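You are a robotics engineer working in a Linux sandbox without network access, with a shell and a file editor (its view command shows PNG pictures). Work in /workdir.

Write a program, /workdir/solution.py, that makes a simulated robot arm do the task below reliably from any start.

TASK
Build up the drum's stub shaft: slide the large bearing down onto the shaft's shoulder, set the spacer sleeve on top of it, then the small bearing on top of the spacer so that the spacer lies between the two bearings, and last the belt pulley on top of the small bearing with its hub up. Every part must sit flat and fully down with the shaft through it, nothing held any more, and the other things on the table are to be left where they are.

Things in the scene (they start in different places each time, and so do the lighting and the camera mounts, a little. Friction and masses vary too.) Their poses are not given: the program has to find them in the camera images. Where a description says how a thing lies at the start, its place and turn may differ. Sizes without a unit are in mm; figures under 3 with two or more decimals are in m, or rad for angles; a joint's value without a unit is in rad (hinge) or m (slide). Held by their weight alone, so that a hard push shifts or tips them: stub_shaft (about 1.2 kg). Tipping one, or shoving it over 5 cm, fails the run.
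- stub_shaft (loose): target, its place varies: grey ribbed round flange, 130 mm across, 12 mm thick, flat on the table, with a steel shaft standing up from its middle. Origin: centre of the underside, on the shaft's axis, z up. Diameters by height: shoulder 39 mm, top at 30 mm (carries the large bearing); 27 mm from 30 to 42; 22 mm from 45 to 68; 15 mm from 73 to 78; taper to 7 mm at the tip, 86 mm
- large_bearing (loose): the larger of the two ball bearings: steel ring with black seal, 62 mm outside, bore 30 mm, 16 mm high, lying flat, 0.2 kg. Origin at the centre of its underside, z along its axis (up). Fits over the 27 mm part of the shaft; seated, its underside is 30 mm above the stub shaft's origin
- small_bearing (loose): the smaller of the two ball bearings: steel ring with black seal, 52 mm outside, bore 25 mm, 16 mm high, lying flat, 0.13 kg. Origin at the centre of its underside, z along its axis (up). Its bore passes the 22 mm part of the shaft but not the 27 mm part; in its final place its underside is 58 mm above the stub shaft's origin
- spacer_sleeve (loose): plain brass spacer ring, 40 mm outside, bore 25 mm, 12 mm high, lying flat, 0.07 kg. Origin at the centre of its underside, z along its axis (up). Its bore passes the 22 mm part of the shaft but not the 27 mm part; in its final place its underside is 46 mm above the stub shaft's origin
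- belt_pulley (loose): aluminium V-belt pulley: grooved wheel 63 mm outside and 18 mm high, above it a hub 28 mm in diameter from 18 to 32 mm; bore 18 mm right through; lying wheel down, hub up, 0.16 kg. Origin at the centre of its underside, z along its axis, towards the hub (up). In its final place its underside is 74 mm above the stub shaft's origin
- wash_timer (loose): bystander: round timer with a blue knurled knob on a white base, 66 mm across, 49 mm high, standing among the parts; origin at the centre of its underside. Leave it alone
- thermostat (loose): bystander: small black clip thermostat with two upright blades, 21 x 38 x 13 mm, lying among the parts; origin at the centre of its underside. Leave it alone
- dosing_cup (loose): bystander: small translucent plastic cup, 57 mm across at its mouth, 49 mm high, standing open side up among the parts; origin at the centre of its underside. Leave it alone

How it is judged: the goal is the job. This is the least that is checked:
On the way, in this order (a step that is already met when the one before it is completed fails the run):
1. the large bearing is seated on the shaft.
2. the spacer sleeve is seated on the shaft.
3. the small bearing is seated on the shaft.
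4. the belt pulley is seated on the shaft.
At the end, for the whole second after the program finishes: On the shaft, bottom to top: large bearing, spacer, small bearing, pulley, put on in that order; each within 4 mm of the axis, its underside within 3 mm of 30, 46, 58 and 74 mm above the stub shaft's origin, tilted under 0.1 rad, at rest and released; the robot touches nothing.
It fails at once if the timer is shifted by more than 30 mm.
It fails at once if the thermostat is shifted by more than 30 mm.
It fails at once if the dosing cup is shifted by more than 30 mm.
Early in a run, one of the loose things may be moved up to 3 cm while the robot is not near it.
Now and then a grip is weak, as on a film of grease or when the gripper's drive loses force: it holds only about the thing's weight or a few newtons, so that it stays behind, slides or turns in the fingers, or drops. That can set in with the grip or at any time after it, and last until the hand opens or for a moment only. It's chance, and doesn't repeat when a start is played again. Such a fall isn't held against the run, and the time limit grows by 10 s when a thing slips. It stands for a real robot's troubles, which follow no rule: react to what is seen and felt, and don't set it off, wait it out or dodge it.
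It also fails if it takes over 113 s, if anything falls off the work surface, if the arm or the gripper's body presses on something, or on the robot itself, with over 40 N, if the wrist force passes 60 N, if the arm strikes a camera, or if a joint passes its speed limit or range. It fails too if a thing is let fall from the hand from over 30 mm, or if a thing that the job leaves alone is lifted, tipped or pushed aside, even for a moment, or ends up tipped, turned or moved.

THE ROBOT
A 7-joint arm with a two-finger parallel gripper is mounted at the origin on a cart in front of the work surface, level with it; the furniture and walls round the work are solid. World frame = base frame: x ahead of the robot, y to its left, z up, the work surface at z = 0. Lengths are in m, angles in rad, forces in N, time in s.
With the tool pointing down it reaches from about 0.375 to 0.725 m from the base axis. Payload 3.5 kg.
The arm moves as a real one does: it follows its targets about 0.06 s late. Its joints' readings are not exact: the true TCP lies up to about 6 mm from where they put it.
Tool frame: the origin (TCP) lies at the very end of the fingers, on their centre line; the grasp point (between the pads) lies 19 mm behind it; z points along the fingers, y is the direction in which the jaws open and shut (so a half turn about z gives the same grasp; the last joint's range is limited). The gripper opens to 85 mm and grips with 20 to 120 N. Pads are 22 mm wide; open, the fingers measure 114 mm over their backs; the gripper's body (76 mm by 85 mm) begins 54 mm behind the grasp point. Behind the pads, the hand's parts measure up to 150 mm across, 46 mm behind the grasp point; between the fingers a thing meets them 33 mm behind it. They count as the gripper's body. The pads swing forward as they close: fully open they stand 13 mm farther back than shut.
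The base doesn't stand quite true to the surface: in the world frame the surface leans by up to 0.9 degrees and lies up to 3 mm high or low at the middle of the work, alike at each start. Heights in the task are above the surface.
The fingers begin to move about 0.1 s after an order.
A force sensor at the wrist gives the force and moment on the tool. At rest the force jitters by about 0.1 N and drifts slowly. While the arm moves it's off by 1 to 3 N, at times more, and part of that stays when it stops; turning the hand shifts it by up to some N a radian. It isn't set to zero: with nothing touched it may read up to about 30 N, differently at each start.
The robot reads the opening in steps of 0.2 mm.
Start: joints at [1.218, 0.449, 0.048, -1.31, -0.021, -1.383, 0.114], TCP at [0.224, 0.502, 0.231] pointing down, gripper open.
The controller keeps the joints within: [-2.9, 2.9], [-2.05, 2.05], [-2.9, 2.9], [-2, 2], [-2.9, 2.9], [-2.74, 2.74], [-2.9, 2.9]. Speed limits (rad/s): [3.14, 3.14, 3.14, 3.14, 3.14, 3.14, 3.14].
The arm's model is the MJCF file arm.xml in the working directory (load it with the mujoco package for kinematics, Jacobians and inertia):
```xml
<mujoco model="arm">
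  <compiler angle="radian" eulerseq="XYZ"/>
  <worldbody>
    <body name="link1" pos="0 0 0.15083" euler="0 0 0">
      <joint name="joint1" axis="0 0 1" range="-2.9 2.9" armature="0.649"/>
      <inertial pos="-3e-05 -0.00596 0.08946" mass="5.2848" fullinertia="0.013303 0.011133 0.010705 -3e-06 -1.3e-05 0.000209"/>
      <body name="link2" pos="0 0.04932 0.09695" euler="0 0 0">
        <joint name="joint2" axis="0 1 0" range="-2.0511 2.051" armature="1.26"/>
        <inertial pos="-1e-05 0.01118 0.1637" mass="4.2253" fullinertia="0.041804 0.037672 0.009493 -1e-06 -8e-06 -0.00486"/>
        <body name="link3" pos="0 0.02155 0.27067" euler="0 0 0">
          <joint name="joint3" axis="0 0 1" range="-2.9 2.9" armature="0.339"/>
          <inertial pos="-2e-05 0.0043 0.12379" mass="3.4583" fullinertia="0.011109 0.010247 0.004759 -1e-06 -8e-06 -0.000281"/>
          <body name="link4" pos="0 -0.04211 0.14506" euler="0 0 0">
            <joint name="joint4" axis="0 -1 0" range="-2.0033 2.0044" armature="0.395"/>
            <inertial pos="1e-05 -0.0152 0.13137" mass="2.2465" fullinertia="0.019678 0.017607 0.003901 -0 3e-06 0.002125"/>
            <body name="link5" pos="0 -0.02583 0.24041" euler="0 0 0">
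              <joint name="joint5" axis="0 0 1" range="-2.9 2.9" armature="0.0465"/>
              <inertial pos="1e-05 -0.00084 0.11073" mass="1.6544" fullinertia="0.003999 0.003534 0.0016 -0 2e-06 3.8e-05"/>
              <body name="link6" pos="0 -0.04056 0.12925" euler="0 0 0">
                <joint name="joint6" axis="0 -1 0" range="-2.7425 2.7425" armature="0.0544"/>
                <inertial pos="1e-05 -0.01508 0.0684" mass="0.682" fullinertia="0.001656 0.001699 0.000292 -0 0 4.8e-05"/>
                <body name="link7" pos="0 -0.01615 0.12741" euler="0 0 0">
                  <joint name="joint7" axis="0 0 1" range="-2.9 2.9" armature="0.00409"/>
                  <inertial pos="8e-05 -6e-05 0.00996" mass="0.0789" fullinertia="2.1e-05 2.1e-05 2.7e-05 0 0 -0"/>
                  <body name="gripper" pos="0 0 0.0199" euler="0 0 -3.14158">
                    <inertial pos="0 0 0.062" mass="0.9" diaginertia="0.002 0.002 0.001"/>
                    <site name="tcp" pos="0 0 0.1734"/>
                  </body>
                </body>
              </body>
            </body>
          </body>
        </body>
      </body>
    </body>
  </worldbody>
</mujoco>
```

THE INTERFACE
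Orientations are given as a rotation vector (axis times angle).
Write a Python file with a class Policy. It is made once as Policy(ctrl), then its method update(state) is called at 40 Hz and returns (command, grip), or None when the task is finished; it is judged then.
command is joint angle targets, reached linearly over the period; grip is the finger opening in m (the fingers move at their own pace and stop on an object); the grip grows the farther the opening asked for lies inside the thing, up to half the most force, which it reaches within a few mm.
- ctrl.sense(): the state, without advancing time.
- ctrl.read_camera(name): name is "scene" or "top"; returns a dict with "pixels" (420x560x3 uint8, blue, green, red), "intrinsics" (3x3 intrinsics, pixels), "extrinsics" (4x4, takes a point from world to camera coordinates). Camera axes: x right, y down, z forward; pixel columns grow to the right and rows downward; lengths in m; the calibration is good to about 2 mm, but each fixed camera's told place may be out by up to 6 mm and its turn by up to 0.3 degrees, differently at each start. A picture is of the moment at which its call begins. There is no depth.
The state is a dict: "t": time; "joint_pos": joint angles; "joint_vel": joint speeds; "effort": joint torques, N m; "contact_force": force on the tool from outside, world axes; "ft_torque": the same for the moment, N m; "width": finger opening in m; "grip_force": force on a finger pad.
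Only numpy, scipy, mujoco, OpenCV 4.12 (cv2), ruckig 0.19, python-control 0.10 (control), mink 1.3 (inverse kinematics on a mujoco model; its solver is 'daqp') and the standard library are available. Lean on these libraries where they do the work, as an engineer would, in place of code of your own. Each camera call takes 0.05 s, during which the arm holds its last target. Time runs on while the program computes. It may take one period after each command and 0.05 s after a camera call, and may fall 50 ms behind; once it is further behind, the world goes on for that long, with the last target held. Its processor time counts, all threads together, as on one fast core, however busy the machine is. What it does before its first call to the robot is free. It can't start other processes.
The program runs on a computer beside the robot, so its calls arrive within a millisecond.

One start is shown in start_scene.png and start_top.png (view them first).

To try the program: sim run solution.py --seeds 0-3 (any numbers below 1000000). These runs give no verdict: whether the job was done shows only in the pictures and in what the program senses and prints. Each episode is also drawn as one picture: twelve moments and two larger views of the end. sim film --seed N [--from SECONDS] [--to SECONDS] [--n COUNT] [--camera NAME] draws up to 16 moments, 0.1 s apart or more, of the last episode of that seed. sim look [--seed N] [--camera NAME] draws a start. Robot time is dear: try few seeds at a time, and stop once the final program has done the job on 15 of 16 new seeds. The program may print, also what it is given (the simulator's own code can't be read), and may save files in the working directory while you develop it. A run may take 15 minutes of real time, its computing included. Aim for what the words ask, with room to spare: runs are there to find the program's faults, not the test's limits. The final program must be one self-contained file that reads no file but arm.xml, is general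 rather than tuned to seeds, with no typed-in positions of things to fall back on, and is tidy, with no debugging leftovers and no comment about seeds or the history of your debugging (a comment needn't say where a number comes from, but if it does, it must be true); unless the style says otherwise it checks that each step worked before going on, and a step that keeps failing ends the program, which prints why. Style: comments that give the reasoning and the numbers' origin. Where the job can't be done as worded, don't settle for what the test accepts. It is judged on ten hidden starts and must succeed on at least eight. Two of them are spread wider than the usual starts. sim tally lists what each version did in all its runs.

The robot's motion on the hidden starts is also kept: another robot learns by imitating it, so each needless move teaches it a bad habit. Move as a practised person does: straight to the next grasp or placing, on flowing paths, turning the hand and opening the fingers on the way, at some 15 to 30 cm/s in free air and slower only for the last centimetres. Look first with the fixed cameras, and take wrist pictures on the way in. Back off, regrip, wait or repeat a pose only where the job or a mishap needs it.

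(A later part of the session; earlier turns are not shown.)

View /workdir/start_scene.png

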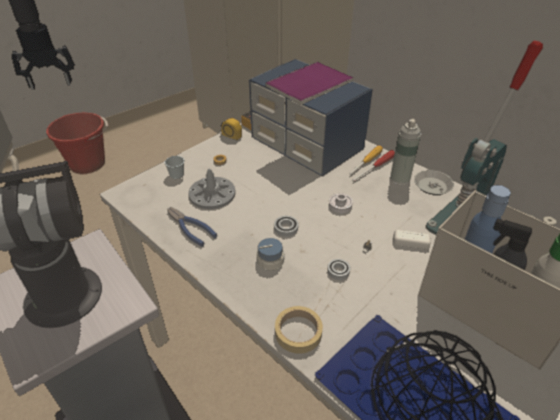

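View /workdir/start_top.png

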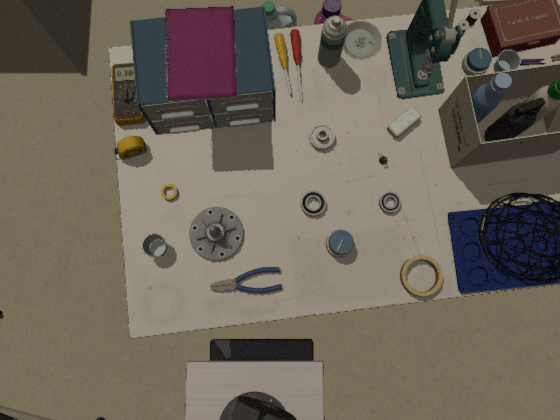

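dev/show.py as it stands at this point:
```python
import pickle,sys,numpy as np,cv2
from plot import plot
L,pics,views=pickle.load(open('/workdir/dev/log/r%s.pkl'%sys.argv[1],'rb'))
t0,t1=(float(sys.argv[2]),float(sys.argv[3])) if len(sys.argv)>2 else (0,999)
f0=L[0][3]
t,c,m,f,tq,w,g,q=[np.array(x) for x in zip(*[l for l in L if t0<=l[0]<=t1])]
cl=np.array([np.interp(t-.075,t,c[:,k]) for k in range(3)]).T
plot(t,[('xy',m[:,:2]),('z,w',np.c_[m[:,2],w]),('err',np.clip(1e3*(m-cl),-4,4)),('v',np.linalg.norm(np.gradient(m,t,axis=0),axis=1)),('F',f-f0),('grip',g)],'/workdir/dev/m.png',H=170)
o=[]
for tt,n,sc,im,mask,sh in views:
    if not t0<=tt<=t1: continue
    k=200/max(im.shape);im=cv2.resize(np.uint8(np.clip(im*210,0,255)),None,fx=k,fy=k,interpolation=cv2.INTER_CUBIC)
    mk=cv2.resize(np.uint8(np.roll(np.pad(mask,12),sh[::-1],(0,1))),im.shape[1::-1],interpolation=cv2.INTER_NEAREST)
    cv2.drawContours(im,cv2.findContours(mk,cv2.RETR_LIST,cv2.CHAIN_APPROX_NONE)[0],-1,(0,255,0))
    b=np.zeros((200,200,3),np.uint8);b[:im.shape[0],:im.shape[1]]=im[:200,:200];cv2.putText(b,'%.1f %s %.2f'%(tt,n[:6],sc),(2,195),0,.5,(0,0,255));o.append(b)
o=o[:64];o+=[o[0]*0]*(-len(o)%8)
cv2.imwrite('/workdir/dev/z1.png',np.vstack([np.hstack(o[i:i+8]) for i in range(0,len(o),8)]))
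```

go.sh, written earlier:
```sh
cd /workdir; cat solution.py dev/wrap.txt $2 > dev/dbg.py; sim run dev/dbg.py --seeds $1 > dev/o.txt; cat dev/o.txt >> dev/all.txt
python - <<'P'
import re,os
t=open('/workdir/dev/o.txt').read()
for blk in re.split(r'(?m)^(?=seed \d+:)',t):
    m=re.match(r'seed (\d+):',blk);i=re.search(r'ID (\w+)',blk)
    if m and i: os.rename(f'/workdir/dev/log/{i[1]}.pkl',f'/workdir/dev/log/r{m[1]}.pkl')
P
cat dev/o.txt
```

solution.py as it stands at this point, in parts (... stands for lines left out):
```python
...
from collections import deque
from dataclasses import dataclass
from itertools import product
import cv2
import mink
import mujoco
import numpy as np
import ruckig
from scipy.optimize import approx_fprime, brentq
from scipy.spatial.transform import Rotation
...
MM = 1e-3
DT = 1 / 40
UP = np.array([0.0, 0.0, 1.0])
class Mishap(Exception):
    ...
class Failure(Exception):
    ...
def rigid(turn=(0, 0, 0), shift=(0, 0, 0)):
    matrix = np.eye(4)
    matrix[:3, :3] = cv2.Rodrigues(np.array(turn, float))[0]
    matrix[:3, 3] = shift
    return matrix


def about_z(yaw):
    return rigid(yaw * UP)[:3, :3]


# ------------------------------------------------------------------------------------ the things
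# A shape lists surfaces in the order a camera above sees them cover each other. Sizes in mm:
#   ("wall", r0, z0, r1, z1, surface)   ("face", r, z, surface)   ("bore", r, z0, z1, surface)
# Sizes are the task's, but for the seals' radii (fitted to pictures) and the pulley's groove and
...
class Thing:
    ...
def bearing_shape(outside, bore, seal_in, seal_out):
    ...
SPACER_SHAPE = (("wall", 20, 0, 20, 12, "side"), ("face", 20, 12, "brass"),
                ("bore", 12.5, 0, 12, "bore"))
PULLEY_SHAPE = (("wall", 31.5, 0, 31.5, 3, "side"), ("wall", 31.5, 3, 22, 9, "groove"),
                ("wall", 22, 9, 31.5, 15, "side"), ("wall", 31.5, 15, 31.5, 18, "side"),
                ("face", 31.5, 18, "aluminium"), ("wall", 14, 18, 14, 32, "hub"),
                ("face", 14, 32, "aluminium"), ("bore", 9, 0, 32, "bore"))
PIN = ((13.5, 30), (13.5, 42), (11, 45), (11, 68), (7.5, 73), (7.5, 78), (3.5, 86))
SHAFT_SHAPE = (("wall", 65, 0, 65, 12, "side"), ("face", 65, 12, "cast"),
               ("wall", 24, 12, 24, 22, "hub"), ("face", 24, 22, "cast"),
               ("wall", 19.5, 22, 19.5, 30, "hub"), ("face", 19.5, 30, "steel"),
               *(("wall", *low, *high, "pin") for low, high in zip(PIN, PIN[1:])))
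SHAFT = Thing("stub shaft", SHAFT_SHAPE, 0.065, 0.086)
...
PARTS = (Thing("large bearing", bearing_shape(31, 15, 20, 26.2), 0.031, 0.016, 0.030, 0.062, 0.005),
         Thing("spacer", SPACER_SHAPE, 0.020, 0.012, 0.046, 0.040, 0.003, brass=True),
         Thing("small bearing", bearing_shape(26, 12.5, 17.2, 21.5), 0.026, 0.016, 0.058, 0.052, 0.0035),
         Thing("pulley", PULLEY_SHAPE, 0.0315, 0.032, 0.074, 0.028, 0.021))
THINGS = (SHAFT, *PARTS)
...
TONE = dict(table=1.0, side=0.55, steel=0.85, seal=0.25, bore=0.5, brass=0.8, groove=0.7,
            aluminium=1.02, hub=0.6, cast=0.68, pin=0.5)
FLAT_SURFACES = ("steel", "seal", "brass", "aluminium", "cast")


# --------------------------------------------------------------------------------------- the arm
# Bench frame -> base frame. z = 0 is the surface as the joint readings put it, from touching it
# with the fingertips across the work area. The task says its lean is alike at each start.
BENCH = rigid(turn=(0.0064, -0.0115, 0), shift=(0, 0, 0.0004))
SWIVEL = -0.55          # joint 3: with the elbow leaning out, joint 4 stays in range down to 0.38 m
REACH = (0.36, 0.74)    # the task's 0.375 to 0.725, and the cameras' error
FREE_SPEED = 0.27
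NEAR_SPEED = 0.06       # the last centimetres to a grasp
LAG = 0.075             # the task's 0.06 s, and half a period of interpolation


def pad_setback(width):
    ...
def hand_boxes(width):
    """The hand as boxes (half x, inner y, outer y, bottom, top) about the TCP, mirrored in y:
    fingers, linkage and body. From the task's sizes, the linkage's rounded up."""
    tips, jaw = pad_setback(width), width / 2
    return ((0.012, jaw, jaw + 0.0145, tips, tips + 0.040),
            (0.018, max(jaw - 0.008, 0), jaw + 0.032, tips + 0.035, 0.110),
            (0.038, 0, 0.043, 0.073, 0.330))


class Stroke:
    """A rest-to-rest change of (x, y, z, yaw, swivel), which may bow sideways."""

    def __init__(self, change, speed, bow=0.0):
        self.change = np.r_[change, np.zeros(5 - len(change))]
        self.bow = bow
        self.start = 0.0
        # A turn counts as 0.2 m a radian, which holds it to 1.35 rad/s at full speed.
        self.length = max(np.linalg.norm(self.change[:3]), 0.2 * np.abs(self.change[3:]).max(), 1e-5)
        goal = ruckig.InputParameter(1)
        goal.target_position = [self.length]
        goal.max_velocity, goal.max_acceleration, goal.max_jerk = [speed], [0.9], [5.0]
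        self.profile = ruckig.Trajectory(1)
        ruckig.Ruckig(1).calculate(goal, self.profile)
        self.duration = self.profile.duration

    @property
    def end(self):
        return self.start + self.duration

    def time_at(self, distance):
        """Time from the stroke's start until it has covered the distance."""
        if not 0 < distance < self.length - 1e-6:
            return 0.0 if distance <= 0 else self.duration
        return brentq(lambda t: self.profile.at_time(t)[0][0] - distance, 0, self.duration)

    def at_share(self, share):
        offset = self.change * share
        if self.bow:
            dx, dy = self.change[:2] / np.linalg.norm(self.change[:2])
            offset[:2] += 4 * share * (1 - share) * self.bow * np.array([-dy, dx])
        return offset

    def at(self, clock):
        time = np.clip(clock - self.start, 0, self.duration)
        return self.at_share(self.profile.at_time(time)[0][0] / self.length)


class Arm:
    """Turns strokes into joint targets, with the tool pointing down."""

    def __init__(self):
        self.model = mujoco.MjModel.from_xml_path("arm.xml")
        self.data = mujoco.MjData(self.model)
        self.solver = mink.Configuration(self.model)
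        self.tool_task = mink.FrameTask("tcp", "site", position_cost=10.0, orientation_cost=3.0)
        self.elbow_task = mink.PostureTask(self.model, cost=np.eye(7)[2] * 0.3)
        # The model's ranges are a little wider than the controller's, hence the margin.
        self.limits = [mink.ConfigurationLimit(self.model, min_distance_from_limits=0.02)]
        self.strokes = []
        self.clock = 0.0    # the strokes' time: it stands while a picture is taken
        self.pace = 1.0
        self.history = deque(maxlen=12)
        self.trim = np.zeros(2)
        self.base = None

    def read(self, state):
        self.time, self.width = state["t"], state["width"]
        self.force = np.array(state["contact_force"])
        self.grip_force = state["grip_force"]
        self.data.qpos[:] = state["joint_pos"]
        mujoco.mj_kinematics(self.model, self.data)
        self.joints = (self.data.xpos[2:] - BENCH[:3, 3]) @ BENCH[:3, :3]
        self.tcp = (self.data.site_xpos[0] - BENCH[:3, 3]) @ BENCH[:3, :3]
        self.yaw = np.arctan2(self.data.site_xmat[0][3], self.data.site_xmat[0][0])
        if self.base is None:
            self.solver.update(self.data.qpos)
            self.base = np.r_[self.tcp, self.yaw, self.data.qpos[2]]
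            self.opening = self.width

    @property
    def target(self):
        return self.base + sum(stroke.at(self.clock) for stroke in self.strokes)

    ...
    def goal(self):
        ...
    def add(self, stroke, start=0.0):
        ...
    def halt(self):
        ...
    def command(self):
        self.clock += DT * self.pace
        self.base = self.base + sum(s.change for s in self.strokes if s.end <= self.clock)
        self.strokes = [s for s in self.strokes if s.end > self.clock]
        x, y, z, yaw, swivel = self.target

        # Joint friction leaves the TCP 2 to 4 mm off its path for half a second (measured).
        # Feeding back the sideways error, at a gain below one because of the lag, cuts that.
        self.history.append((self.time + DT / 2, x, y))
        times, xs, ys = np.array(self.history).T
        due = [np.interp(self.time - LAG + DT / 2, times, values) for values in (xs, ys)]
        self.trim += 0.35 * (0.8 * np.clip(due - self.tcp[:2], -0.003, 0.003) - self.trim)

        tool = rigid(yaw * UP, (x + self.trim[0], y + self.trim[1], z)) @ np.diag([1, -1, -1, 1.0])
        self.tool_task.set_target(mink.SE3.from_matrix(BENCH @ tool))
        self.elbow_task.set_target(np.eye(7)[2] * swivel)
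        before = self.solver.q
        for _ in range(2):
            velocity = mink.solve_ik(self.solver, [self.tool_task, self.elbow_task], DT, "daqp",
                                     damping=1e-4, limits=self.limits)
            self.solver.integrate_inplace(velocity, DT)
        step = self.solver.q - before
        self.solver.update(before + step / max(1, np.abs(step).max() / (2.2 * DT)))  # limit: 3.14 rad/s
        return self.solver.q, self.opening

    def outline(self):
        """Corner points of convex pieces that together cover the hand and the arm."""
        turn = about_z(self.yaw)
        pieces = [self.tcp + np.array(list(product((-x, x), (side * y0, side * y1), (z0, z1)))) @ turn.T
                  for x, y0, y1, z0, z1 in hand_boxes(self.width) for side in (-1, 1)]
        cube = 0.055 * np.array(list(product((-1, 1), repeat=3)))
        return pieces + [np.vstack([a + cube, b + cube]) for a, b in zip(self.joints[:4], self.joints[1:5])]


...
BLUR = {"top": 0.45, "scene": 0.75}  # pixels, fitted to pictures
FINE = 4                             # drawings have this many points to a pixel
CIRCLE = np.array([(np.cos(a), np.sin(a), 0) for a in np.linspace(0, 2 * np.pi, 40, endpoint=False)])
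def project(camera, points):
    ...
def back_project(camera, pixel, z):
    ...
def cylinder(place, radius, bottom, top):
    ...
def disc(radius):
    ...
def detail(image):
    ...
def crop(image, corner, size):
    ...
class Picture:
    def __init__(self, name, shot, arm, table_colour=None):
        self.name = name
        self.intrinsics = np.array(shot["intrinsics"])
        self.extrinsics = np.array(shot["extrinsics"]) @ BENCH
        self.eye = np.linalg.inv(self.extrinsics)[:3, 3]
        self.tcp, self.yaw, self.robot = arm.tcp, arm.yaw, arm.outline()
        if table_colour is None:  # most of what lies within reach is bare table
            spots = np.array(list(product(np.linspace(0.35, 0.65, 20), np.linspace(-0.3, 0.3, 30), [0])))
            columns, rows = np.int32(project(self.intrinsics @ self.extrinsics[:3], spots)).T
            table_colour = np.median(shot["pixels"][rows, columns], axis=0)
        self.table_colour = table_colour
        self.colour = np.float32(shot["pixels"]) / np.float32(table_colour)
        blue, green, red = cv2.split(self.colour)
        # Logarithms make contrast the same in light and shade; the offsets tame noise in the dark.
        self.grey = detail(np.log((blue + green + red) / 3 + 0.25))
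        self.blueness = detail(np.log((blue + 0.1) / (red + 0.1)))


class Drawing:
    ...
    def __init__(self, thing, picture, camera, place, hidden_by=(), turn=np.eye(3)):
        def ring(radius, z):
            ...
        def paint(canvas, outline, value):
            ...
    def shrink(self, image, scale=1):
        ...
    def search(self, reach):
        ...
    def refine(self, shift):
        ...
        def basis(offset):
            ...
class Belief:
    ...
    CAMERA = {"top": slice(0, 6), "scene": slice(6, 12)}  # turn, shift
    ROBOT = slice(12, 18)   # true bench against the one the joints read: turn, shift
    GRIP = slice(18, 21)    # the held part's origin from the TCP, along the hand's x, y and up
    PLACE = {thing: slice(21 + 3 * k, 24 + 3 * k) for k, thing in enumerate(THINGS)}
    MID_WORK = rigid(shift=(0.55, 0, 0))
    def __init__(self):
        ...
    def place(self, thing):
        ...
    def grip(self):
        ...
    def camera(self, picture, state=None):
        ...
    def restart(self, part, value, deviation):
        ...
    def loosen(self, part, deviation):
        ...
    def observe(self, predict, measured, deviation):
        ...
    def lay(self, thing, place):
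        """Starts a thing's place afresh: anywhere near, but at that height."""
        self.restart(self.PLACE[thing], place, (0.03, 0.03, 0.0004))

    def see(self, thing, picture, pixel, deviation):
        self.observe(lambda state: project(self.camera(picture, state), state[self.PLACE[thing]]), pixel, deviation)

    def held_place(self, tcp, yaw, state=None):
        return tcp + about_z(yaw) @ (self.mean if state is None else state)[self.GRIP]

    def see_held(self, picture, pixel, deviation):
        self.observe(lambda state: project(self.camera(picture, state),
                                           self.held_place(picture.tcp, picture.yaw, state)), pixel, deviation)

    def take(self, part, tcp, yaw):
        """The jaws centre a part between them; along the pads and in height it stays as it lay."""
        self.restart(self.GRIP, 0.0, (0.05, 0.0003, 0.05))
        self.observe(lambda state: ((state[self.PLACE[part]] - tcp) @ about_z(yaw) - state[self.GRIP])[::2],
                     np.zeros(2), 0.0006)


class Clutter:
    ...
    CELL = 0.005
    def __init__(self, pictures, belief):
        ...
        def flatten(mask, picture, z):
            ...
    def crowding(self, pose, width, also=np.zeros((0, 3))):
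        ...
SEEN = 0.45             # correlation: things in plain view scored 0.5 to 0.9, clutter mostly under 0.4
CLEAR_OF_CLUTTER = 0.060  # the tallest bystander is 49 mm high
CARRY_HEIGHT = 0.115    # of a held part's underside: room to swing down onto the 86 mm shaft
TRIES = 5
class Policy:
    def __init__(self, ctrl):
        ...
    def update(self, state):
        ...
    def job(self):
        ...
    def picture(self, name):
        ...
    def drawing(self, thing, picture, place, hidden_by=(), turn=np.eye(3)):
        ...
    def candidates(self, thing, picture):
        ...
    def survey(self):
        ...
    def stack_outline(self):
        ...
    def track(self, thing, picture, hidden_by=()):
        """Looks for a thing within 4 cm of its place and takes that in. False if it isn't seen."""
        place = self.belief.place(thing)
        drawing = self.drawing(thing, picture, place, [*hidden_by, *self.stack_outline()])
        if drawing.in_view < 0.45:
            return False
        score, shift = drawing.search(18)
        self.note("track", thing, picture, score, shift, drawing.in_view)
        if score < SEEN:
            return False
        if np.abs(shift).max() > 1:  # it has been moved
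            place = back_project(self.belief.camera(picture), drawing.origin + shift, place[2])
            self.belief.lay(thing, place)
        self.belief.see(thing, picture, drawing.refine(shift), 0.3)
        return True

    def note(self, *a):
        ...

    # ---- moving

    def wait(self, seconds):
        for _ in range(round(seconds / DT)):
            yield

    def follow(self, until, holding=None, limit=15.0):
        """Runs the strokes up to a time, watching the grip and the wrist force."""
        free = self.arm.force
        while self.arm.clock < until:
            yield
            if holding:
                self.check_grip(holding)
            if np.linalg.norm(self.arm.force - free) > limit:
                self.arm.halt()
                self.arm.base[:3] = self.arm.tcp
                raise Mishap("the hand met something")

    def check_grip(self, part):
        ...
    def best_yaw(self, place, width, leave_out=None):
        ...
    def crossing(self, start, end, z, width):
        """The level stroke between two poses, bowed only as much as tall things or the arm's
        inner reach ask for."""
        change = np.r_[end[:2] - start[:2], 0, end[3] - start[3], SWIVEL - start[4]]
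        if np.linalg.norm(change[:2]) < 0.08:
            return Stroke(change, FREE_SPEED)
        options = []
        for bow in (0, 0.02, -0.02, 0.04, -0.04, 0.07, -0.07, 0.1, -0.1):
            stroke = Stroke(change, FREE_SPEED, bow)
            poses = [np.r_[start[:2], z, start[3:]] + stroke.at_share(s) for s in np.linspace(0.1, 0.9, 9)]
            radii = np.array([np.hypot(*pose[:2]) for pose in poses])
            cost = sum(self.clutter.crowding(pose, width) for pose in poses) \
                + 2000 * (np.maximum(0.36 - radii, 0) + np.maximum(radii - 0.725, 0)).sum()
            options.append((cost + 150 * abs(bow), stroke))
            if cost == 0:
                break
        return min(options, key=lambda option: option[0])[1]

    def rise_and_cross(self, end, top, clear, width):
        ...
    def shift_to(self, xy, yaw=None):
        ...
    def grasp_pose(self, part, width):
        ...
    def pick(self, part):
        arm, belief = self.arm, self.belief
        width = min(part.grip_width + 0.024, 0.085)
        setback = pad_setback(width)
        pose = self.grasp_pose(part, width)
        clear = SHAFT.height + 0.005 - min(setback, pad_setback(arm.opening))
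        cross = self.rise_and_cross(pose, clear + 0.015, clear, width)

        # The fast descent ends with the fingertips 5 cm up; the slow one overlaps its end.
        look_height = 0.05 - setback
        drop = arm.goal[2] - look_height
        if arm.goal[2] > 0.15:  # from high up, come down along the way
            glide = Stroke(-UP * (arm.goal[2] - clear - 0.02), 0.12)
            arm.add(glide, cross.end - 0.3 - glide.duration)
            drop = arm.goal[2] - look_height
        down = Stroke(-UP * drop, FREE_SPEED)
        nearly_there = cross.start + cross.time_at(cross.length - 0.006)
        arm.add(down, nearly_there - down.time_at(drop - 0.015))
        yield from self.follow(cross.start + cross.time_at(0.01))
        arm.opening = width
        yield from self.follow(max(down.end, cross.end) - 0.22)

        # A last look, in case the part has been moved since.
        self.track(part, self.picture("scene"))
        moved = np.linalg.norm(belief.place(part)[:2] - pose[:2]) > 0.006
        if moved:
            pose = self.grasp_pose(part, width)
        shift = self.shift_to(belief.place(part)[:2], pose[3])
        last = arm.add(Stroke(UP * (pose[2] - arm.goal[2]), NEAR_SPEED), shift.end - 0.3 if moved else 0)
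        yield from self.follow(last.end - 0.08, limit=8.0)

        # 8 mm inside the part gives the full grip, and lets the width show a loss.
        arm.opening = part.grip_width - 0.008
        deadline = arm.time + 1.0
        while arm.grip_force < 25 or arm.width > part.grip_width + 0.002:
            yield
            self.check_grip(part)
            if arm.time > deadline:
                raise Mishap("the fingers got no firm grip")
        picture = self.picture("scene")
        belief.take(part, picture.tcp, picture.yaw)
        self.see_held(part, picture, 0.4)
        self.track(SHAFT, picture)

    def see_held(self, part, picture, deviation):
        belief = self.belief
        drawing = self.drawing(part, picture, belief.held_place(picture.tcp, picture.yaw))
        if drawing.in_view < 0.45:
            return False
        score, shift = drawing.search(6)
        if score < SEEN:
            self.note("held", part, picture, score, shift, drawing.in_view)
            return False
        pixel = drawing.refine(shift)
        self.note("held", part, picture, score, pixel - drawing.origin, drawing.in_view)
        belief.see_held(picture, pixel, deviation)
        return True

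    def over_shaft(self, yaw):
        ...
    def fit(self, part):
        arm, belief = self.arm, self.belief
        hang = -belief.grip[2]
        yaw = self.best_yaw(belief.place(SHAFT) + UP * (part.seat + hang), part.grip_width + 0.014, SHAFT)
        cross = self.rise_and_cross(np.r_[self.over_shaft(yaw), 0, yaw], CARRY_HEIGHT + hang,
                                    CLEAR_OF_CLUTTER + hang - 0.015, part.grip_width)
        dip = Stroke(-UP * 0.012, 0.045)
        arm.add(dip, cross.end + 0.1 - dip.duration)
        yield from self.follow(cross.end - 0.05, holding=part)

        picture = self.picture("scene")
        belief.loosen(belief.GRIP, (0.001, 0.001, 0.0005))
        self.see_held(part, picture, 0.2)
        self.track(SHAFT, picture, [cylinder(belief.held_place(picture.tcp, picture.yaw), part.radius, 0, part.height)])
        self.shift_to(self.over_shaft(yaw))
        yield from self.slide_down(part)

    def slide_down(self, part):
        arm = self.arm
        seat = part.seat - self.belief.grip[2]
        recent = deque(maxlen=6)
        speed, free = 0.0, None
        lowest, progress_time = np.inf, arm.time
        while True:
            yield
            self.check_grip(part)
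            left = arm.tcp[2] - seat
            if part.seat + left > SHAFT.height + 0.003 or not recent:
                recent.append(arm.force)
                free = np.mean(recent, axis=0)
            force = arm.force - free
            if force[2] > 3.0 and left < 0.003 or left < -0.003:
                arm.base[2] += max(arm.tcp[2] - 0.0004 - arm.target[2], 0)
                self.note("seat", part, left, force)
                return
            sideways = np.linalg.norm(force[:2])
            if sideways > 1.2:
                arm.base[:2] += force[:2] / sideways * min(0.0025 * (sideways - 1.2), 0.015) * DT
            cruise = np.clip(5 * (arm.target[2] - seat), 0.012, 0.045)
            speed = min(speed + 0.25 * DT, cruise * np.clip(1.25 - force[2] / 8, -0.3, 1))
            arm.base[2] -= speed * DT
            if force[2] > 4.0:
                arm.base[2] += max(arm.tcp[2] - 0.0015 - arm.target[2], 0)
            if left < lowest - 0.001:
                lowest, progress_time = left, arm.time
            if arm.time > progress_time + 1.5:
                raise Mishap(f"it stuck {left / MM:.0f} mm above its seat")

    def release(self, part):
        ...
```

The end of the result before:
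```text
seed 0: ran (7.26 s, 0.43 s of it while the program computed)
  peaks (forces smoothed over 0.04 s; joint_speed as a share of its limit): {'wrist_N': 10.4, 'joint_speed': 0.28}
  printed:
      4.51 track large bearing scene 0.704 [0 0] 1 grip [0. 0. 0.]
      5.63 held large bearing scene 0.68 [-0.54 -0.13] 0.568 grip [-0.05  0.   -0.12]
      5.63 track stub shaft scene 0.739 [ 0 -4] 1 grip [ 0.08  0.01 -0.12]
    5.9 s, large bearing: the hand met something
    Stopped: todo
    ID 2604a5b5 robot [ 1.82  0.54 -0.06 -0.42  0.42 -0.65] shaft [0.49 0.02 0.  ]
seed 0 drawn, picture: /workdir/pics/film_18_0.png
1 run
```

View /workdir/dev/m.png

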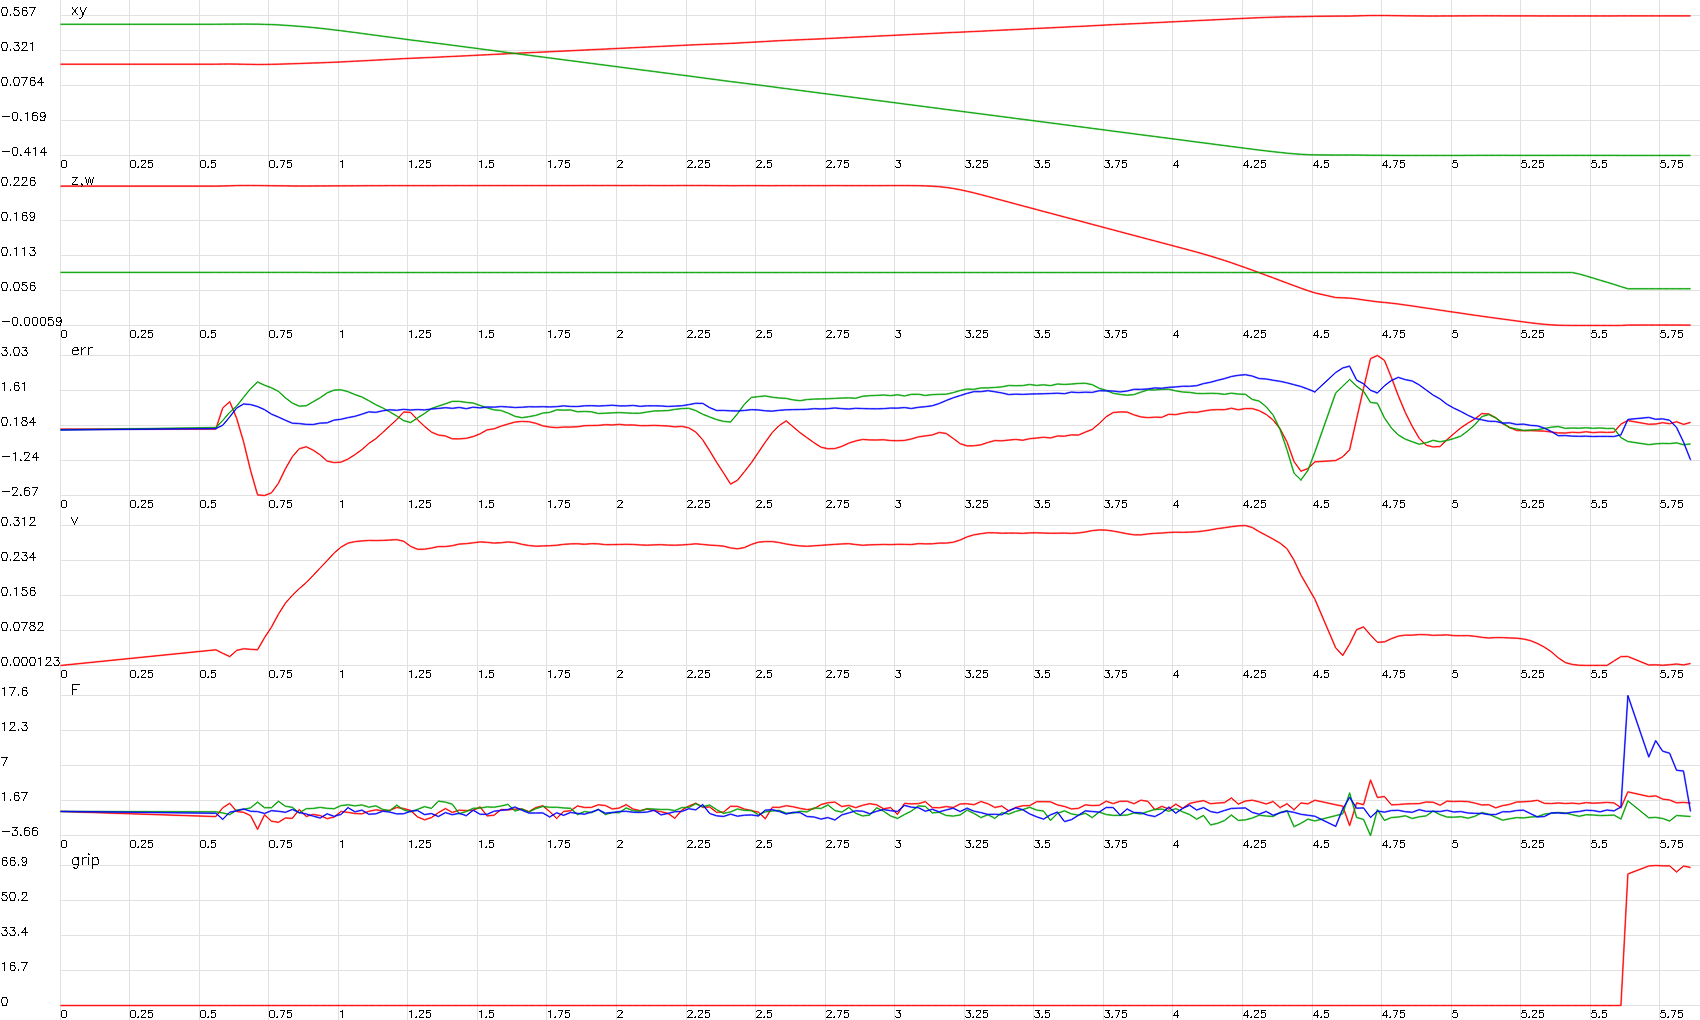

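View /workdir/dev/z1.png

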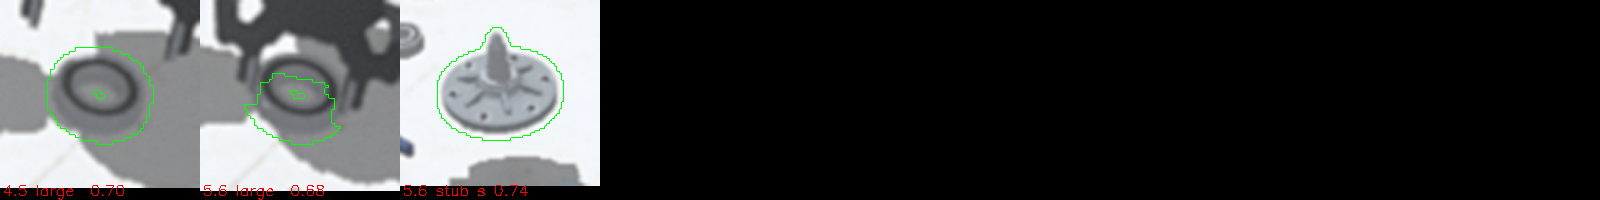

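```bash
cd /workdir; python - <<'E'
s=open('solution.py').read()
def rep(a,b):
    global s
    assert s.count(a)==1,(s.count(a),a)
    s=s.replace(a,b)
rep('''of (x, y, z, yaw, swivel), which may bow sideways."""''','''of the pose (x, y, z, yaw, lean about x, lean about y, elbow swivel),
    which may bow sideways."""''')
rep("np.zeros(5 - len(change))","np.zeros(7 - len(change))")
rep('''def about_z(yaw):
    return rigid(yaw * UP)[:3, :3]
''','''def attitude(yaw, lean_x=0.0, lean_y=0.0):
    """A turn about the vertical, then a lean about a level axis."""
    return (rigid((lean_x, lean_y, 0)) @ rigid(yaw * UP))[:3, :3]


def lean_of(axis):
    """The lean that takes the vertical to this axis."""
    return Rotation.align_vectors(axis, UP)[0].as_rotvec()[:2]
''')
rep('''        self.yaw = np.arctan2(self.data.site_xmat[0][3], self.data.site_xmat[0][0])
        if self.base is None:
            self.solver.update(self.data.qpos)
            self.base = np.r_[self.tcp, self.yaw, self.data.qpos[2]]
''','''        self.hand = BENCH[:3, :3].T @ self.data.site_xmat[0].reshape(3, 3) @ TOOL_DOWN
        if self.base is None:
            self.solver.update(self.data.qpos)
            yaw = np.arctan2(self.hand[1, 0], self.hand[0, 0])
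            self.base = np.r_[self.tcp, yaw, lean_of(self.hand[:, 2]), self.data.qpos[2]]
            self.free_force = self.force
''')
rep("SWIVEL = -0.55 ","TOOL_DOWN = np.diag([1.0, -1.0, -1.0])  # tool frame <-> hand frame, whose z points up the hand\nSWIVEL = -0.55 ")
rep("        x, y, z, yaw, swivel = self.target","        x, y, z, *angles, swivel = self.target")
rep('''        tool = rigid(yaw * UP, (x + self.trim[0], y + self.trim[1], z)) @ np.diag([1, -1, -1, 1.0])
''','''        tool = rigid(shift=(x + self.trim[0], y + self.trim[1], z))
        tool[:3, :3] = attitude(*angles) @ TOOL_DOWN
''')
rep("        turn = about_z(self.yaw)\n","")
rep("(z0, z1)))) @ turn.T","(z0, z1)))) @ self.hand.T")
rep("self.tcp, self.yaw, self.robot = arm.tcp, arm.yaw, arm.outline()","self.tcp, self.hand, self.robot = arm.tcp, arm.hand, arm.outline()")
rep("def held_place(self, tcp, yaw, state=None):\n        return tcp + about_z(yaw) @","def held_place(self, picture, state=None):\n        return picture.tcp + picture.hand @")
rep('''state),
                                           self.held_place(picture.tcp, picture.yaw, state)), pixel, deviation)''','''state), self.held_place(picture, state)),
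                     pixel, deviation)''')
rep("def take(self, part, tcp, yaw):","def take(self, part, tcp, hand):")
rep("- tcp) @ about_z(yaw) -","- tcp) @ hand -")
rep("belief.take(part, picture.tcp, picture.yaw)","belief.take(part, picture.tcp, picture.hand)")
s=s.replace("held_place(picture.tcp, picture.yaw)","held_place(picture)").replace("about_z(","attitude(")
rep("change = np.r_[end[:2] - start[:2], 0, end[3] - start[3], SWIVEL - start[4]]","change = np.r_[end[:2] - start[:2], 0, end[3] - start[3], -start[4:6], SWIVEL - start[6]]")
rep('''    @property
    def target(self):''','''    @property
    def load(self):
        """The wrist force less what it read when the hand last moved freely."""
        return self.force - self.free_force

    def tare(self):
        """Follows the sensor's wandering zero, unless something is being touched."""
        if np.linalg.norm(self.load) < 5.0:
            self.free_force = self.free_force + 0.12 * self.load

    @property
    def target(self):''')
rep("holding=None, limit=15.0","holding=None, limit=22.0")
rep("        free = self.arm.force\n","")
rep("            if np.linalg.norm(self.arm.force - free) > limit:","            self.arm.tare()\n            if np.linalg.norm(self.arm.load) > limit:")
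rep('''        recent = deque(maxlen=6)
        speed, free = 0.0, None
''','''        speed = 0.0
''')
rep(''' or not recent:
                recent.append(arm.force)
                free = np.mean(recent, axis=0)
            force = arm.force - free
''',''':
                arm.tare()
            force = arm.load
''')
s=s.replace("in_view < 0.45","in_view < 0.3")
open('solution.py','w').write(s)
E
bash dev/go.sh 0; python dev/show.py 0
```

View /workdir/dev/m.png

View /workdir/dev/z1.png

```text
seed 0: ran (29.92 s, 0.44 s of it while the program computed)
  peaks (forces smoothed over 0.04 s; joint_speed as a share of its limit): {'wrist_N': 17.73, 'joint_speed': 0.28}
  printed:
      4.52 track large bearing scene 0.704 [0 0] 1 grip [0. 0. 0.]
      5.64 held large bearing scene 0.68 [-0.56 -0.13] 0.568 grip [-0.04  0.   -0.12]
      5.64 track stub shaft scene 0.739 [ 0 -4] 1 grip [ 0.08  0.01 -0.12]
      7.99 held large bearing scene 0.732 [-0.13 -0.19] 0.759 grip [ 0.05  0.01 -0.12]
      7.99 track stub shaft scene 0.538 [0 0] 0.983 grip [ 0.5   0.05 -0.  ]
      10.12 seat large bearing -0.000371 [0.3  0.31 8.89] grip [ 0.54  0.05 -0.  ]
      10.14 track spacer top 0.83 [0 0] 1 grip [ 0.54  0.05 -0.  ]
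      10.29 track spacer scene 0.715 [ 0 -1] 1 grip [ 0.54  0.05 -0.  ]
      10.29 seated large bearing scene 0.566 [-0.06  0.34] 0.576 grip [ 0.55  0.05 -0.  ]
      12.24 track spacer scene 0.726 [0 0] 1 grip [ 0.55  0.05 -0.  ]
      13.44 held spacer scene 0.746 [-0.01 -0.21] 0.559 grip [-0.37  0.   -1.33]
      13.44 track stub shaft scene 0.617 [0 0] 0.716 grip [-0.3   0.01 -1.23]
      15.39 held spacer scene 0.672 [-0.01 -0.4 ] 0.607 grip [-0.3   0.01 -1.23]
      15.39 track stub shaft scene 0.582 [0 0] 0.711 grip [ 0.26 -0.04 -0.88]
      17.12 seat spacer 5.75e-05 [-0.05  0.03  7.18] grip [ 0.27 -0.04 -0.88]
      17.29 track small bearing scene 0.888 [0 0] 1 grip [ 0.27 -0.04 -0.88]
      17.29 seated spacer scene 0.757 [-0.13  0.24] 0.429 grip [ 0.25 -0.04 -0.88]
      18.54 track small bearing scene 0.62 [0 0] 1 grip [ 0.25 -0.04 -0.88]
      19.72 held small bearing scene 0.396 [-3 -3] 0.665 grip [ 0.55  0.   -0.63]
      19.72 track stub shaft scene 0.717 [0 0] 0.711 grip [ 0.55  0.   -0.63]
      21.02 held small bearing scene 0.647 [-0.03 -0.43] 0.705 grip [ 0.55  0.   -0.63]
      21.02 track stub shaft scene 0.549 [0 0] 0.695 grip [ 0.93  0.01 -0.19]
      22.44 seat small bearing 0.000567 [0.39 0.14 5.99] grip [ 0.94  0.01 -0.18]
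      22.47 track pulley top 0.686 [0 0] 1 grip [ 0.94  0.01 -0.18]
      22.62 track pulley scene 0.883 [0 0] 1 grip [ 0.97  0.01 -0.18]
      22.62 seated small bearing scene 0.329 [0.18 4.24] 0.535 grip [ 0.98  0.01 -0.17]
      23.97 track pulley scene 0.278 [14 14] 1 grip [ 0.98  0.01 -0.17]
      24.92 held pulley scene 0.15 [4 5] 0.606 grip [ -0.01   0.   -20.91]
      24.92 track stub shaft scene 0.742 [0 0] 0.684 grip [ -0.01   0.   -20.91]
      26.39 held pulley scene 0.328 [ 0 -2] 0.654 grip [ -0.01   0.   -20.91]
      26.39 track stub shaft scene 0.494 [0 0] 0.683 grip [ -0.01   0.   -20.91]
      27.54 seat pulley -0.000389 [0.69 0.86 6.92] grip [ -0.01   0.   -20.91]
      27.72 seated pulley scene 0.331 [ 0.22 -0.45] 0.673 grip [ -0.01   0.   -20.91]
    28.5 s: all four parts are seated
    ID 2604a5b5 robot [ 1.51  0.86 -0.4  -0.69  0.48  0.17] shaft [0.49 0.01 0.  ]
seed 0 drawn, picture: /workdir/pics/film_19_0.png
1 run
```

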